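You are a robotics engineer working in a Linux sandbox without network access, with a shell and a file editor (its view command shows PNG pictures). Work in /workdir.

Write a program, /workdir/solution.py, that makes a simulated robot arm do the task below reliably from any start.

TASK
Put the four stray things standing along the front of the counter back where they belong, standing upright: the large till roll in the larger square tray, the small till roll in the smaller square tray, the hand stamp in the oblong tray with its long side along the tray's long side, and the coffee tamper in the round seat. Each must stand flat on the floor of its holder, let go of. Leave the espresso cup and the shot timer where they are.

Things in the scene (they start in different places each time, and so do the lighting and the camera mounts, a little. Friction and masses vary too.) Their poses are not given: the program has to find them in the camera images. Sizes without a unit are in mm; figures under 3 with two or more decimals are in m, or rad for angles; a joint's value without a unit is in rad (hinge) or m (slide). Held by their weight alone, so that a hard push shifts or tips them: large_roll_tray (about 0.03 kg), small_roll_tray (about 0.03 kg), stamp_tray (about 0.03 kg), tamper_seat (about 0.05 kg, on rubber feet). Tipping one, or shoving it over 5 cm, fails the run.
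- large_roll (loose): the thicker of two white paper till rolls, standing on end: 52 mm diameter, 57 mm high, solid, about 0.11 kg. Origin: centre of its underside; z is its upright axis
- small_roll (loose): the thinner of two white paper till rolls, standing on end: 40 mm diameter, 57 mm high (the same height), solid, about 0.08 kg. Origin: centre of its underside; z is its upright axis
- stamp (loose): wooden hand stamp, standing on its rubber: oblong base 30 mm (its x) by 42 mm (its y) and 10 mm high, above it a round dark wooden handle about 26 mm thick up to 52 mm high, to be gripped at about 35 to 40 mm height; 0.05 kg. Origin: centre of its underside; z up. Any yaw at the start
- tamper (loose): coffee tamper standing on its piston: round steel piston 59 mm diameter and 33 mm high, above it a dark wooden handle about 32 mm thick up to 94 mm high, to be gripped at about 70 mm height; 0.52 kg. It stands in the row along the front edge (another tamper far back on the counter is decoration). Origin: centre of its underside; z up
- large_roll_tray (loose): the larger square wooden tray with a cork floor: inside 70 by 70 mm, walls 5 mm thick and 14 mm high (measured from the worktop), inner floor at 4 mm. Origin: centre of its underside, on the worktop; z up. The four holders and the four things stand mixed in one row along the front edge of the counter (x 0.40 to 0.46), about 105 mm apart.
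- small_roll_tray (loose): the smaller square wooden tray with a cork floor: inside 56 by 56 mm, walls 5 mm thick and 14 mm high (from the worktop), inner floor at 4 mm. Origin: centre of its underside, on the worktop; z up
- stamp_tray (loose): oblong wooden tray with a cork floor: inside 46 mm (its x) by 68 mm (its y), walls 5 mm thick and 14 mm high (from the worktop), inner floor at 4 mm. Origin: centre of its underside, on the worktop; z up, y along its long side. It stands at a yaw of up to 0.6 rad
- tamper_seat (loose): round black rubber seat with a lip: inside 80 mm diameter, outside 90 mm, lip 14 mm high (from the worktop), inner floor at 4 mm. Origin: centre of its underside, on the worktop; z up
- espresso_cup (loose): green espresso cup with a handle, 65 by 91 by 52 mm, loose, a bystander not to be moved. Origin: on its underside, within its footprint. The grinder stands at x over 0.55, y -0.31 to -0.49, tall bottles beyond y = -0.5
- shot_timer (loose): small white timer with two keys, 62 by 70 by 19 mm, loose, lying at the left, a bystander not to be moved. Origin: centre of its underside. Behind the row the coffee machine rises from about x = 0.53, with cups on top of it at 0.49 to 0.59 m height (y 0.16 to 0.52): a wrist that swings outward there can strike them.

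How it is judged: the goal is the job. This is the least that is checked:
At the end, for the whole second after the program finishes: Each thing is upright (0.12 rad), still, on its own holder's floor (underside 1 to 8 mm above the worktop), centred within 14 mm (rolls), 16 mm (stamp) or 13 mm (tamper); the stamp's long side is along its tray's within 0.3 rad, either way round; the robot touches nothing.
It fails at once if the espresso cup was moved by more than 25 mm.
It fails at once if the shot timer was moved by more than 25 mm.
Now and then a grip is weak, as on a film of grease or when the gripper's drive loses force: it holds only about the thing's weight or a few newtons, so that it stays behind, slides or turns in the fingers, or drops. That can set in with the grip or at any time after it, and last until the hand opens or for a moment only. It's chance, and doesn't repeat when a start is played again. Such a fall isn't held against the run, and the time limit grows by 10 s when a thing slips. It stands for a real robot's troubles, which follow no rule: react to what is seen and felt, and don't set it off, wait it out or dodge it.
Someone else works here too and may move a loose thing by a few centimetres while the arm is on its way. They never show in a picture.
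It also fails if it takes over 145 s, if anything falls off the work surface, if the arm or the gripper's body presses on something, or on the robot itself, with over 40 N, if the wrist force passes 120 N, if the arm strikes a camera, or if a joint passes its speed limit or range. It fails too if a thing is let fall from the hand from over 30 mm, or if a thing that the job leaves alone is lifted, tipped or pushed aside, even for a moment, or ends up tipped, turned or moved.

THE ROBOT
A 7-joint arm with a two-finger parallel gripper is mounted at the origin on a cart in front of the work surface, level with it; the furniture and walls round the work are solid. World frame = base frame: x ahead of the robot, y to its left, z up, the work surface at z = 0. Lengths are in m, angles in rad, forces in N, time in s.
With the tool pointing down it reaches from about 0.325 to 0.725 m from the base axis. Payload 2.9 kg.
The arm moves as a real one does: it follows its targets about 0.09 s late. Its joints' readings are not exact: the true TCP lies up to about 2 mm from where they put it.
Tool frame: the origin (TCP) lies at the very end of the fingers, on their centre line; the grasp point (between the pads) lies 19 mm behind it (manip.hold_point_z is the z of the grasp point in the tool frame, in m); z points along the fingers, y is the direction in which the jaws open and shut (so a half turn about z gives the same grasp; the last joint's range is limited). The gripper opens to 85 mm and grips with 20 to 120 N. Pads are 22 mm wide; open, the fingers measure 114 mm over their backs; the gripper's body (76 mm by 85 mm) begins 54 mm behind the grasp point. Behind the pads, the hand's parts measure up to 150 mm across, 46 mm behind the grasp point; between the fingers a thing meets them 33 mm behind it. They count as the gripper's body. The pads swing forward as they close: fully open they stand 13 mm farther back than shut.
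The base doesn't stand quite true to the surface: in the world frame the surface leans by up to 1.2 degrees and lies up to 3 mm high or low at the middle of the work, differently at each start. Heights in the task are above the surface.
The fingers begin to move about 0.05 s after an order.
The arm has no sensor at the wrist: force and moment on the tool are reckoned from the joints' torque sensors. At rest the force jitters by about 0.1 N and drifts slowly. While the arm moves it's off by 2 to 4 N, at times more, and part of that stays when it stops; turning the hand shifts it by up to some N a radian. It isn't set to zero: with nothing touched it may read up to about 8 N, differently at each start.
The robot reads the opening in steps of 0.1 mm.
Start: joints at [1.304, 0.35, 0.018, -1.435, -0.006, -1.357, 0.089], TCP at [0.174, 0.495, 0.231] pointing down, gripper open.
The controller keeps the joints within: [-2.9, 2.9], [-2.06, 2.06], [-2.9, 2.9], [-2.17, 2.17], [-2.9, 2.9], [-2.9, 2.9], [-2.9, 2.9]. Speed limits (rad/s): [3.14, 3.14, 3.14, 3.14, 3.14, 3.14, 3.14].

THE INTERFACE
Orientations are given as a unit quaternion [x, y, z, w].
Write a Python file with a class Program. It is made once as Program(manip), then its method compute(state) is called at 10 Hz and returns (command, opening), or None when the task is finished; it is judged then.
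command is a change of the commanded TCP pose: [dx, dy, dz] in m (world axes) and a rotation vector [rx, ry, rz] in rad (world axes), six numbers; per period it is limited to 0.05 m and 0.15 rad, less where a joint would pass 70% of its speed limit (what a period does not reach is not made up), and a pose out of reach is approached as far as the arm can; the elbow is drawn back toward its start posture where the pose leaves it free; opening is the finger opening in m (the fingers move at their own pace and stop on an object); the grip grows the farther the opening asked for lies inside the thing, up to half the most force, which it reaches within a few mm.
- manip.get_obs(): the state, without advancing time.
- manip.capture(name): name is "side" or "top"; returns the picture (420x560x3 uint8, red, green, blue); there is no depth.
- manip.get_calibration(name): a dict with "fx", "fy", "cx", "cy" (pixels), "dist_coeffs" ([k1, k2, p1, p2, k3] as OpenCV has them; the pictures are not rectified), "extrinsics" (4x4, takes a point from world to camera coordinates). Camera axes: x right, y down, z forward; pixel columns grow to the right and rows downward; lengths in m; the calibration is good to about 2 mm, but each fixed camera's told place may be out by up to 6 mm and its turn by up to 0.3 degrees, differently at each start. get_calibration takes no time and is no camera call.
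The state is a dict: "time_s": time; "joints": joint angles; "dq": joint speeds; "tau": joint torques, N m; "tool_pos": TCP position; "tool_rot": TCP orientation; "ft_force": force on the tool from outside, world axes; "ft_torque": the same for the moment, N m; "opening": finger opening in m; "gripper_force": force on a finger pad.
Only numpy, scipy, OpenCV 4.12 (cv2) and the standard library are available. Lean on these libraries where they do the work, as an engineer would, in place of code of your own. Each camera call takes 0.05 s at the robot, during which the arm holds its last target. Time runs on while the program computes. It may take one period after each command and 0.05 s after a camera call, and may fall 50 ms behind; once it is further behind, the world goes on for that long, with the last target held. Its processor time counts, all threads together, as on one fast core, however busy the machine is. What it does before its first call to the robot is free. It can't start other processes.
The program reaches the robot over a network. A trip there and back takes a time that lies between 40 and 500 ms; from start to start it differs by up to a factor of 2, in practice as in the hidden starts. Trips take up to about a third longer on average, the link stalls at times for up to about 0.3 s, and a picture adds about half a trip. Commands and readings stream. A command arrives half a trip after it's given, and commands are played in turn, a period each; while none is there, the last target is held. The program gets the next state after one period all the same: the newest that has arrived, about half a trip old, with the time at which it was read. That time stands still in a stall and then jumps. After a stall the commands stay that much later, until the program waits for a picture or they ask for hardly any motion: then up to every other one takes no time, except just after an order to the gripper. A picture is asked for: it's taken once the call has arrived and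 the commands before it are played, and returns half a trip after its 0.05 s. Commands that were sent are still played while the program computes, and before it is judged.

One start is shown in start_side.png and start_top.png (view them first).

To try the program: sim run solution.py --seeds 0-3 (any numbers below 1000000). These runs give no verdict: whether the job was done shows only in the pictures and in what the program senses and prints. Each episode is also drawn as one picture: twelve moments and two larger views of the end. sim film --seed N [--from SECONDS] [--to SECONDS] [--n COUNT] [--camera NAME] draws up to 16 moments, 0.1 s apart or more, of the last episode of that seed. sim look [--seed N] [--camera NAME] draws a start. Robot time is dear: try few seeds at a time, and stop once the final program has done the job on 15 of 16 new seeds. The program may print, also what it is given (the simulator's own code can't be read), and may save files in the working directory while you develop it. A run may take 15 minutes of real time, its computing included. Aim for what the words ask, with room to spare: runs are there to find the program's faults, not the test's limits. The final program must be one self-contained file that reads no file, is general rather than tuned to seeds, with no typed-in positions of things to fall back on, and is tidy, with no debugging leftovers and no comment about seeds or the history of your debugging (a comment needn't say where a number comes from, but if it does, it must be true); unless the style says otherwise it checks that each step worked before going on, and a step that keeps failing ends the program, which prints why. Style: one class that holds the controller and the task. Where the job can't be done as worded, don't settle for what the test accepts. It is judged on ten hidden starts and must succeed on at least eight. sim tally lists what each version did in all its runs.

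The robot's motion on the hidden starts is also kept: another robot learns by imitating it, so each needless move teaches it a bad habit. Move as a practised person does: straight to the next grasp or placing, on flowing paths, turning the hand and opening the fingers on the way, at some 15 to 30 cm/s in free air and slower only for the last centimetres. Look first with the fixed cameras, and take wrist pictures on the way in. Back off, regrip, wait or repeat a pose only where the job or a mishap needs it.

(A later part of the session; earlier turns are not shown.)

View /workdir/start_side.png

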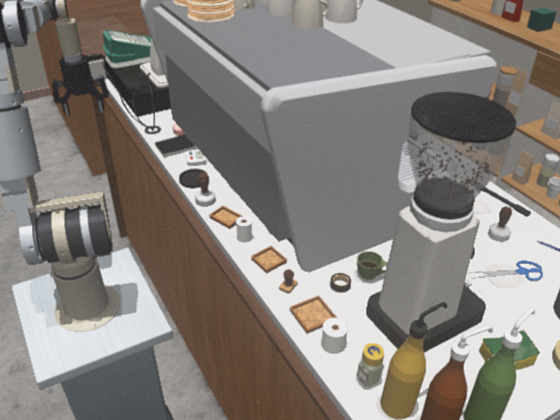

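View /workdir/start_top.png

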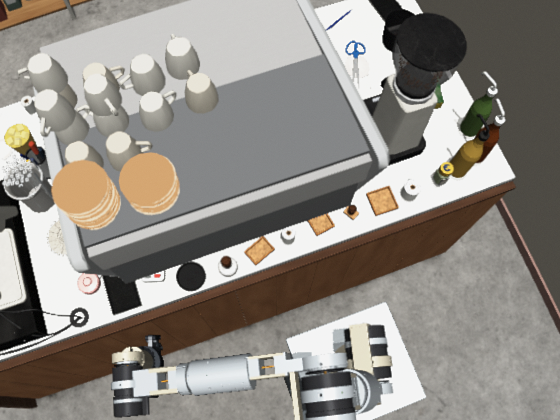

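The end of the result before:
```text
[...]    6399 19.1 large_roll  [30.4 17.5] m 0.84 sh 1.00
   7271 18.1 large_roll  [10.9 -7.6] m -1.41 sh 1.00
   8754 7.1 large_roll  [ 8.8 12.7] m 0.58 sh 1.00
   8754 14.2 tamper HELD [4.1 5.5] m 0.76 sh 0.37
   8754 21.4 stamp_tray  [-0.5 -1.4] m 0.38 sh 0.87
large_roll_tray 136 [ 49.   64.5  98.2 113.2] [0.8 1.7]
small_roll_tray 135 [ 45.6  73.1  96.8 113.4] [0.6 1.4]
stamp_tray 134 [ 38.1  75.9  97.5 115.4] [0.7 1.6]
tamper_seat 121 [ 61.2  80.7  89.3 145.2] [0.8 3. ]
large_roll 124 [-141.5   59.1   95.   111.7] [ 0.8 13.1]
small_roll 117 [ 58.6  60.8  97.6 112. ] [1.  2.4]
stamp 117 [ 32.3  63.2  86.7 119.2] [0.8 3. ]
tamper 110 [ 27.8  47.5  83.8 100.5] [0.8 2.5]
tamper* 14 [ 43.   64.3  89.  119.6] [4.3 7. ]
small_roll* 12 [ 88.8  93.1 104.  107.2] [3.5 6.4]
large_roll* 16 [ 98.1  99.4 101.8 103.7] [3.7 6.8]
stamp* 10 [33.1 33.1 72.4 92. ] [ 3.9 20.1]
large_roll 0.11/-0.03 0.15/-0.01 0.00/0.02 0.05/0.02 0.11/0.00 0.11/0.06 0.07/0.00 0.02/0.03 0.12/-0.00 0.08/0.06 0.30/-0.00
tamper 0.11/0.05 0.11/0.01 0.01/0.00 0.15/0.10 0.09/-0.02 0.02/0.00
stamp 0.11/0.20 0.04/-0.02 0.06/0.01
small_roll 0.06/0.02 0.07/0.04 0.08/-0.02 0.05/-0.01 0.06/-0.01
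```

```bash
cd /workdir && export OMP_NUM_THREADS=1; cat replay.py; python3 replay.py 2095 ; cp a.png b.png; python3 replay.py 7271; cp a.png c.png; python3 replay.py 4334
```

View /workdir/b.png

View /workdir/c.png

```text
import sys,pickle,numpy as np,cv2
import solution as S
from off import show,M,load
np.set_printoptions(precision=1,suppress=True,linewidth=200)
def looks(fn):
    rec=pickle.load(open(fn,'rb'));p=S.Program(load(fn));p.survey();sh={n:b.shape for n,b in p.bodies.items()}
    for i,snap in rec['snaps']:
        p.mean,p.cov,p.bodies,p.held,p.held_at,p.pose,p.state=pickle.loads(snap);p.things=[b for b in p.bodies.values() if b.home]
        for n,b in p.bodies.items(): b.shape=S.BODIES[n]['shape'];b.shaken=getattr(b,'shaken',b.touched)
        p.manip.pics=[rec['calls'][i][1]];p.manip.get_obs=lambda:rec['calls'][i+1][1] if len(rec['calls'])>i+1 and rec['calls'][i+1][0]=='obs' else p.state;yield p
if __name__=='__main__':
  fn='data/s%s.pkl'%sys.argv[1];mode=sys.argv[2] if len(sys.argv)>2 else ''
  t0,t1=map(float,sys.argv[3:5]) if len(sys.argv)>3 else (0,999)
  if 'l' in mode:
    for st,p,o,h in pickle.load(open(fn,'rb'))['log']:
        if t0<=st['time_s']<=t1: print('%.2f'%st['time_s'],'cmd',p*1000,'%.0f'%(o*1000),'meas',st['tool_pos']*1000,'op %.1f gf %.1f'%(st['opening']*1000,st['gripper_force']),st['ft_force'],h)
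    sys.exit()
  ex=S.Program.examine;wl=S.Program.with_lean
  def examine(s,c,b,l,pl,r):
    x=ex(s,c,b,l,pl,r)
    if 'n' in mode: print('   %16s'%b.name,'hidden' if x is None else '%s m %.2f sh %.2f g %.0f/%.0f ang %s'%((x.point-pl.point)[:2]*1000,x.match,x.share,x.gain,x.first_gain,x.angles.round(2).tolist()),'HELD' if b is s.held else 'touched' if b.touched else '')
    return x
  def with_lean(s,c,b,l,x):
    u=s.fit(c,b,l,x.point,x.angles*(0,0,1),stiffness=1.);n=s.fit(c,b,l,u.point,u.angles,stiffness=.1,lean=True)
    print('   lean',b.name,n.angles.round(2).tolist(),'m %.2f -> %.2f'%(u.match,n.match));return wl(s,c,b,l,x)
  S.Program.examine=examine;S.Program.with_lean=with_lean;rows=[]
  for p in looks(fn):
    if not t0<=p.state['time_s']<=t1: continue
    print('look %.1f'%p.state['time_s'],p.pose*1000);p.look();c=p.cameras['side'];w=(np.array([0,0]),np.array(S.PLAN_SHAPE))
    im,be,wt=p.surroundings(c,None,p.draw_scene(c,{n:S.SimpleNamespace(point=p.apparent(c,p.position(b)),angles=b.angles) for n,b in p.bodies.items()}),w)
    d=show((im-be)*wt[...,None]+(.3,0),c);d[(wt==0)[::-1,::-1]]=(90,120,90)
    rows.append(np.hstack([show(im,c)[15:125,20:550],d[15:125,20:550]]))
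  cv2.imwrite('a.png',cv2.resize(np.vstack(rows),None,fx=1.8,fy=1.8,interpolation=cv2.INTER_CUBIC))
look 3.5 [ 444.3 -156.6  122.9 1200. ]
   lean large_roll [0.0, 0.0, 0.0] m 0.98 -> 0.99
look 6.5 [ 444.7 -270.7   94.4 1194.2]
look 9.9 [ 449.5 -381.5   84.6  800. ]
look 12.9 [ 450.1 -321.7  144.4  816.9]
   lean small_roll [0.05, 0.05, 0.0] m 0.64 -> 0.68
   lean tamper [-0.04, -0.1, -0.01] m 0.84 -> 0.85
look 14.0 [ 446.4 -379.2   85.   900. ]
look 18.1 [452.9 -52.   64.5 893.2]
look 22.0 [ 419.9   24.5   87.2 1100. ]
   lean small_roll [0.08, 0.01, -0.0] m 1.07 -> 1.05
look 25.4 [ 421.7  159.3   65.7 1093.1]
look 29.0 [ 417.3  250.8   83.7 1085.8]
look 32.1 [ 429.2  367.7   66.  1179.1]
look 34.9 [ 429.2  367.8  105.  1179.1]
look 2.1 [ 411.5  265.5  121.5 1100. ]
look 6.1 [ 449.2  -50.1   98.  1099.6]
look 9.3 [ 428.1 -154.5   88.8 1098.9]
look 12.1 [ 441.9 -269.8   67.4 1099.1]
look 15.1 [ 437.1 -377.    91.1 1096.1]
look 18.0 [ 435.2 -304.3  124.1 1096.4]
   lean large_roll [0.04, 0.03, 0.0] m 0.82 -> 0.81
   lean small_roll [0.03, 0.04, -0.0] m 1.02 -> 1.02
look 18.9 [ 432.2 -373.2   91.4 1096.4]
look 23.4 [ 423.1  147.4   63.1 1099. ]
look 26.4 [ 443.1   54.4   81.5 1157.2]
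look 30.4 [423.6 368.9  59.5  45.3]
look 33.2 [423.6 368.9 105.   45.3]
look 2.1 [ 406.6  261.2  121.7 1200. ]
look 5.0 [ 422.9  155.2   95.8 1200.5]
look 9.4 [ 434.4 -380.    89.2 1000. ]
look 12.4 [ 450.9 -264.3   64.9  903.7]
look 15.4 [ 444.2 -169.8   87.5  800. ]
look 18.3 [449.4 -55.5  64.6 804.5]
look 21.9 [440.1  54.5  80.8 464.8]
look 26.4 [ 426.8  359.9   60.1 1938. ]
The stamp has slid 20 mm in the fingers.
look 29.1 [ 426.5  360.1  105.  1938. ]
```

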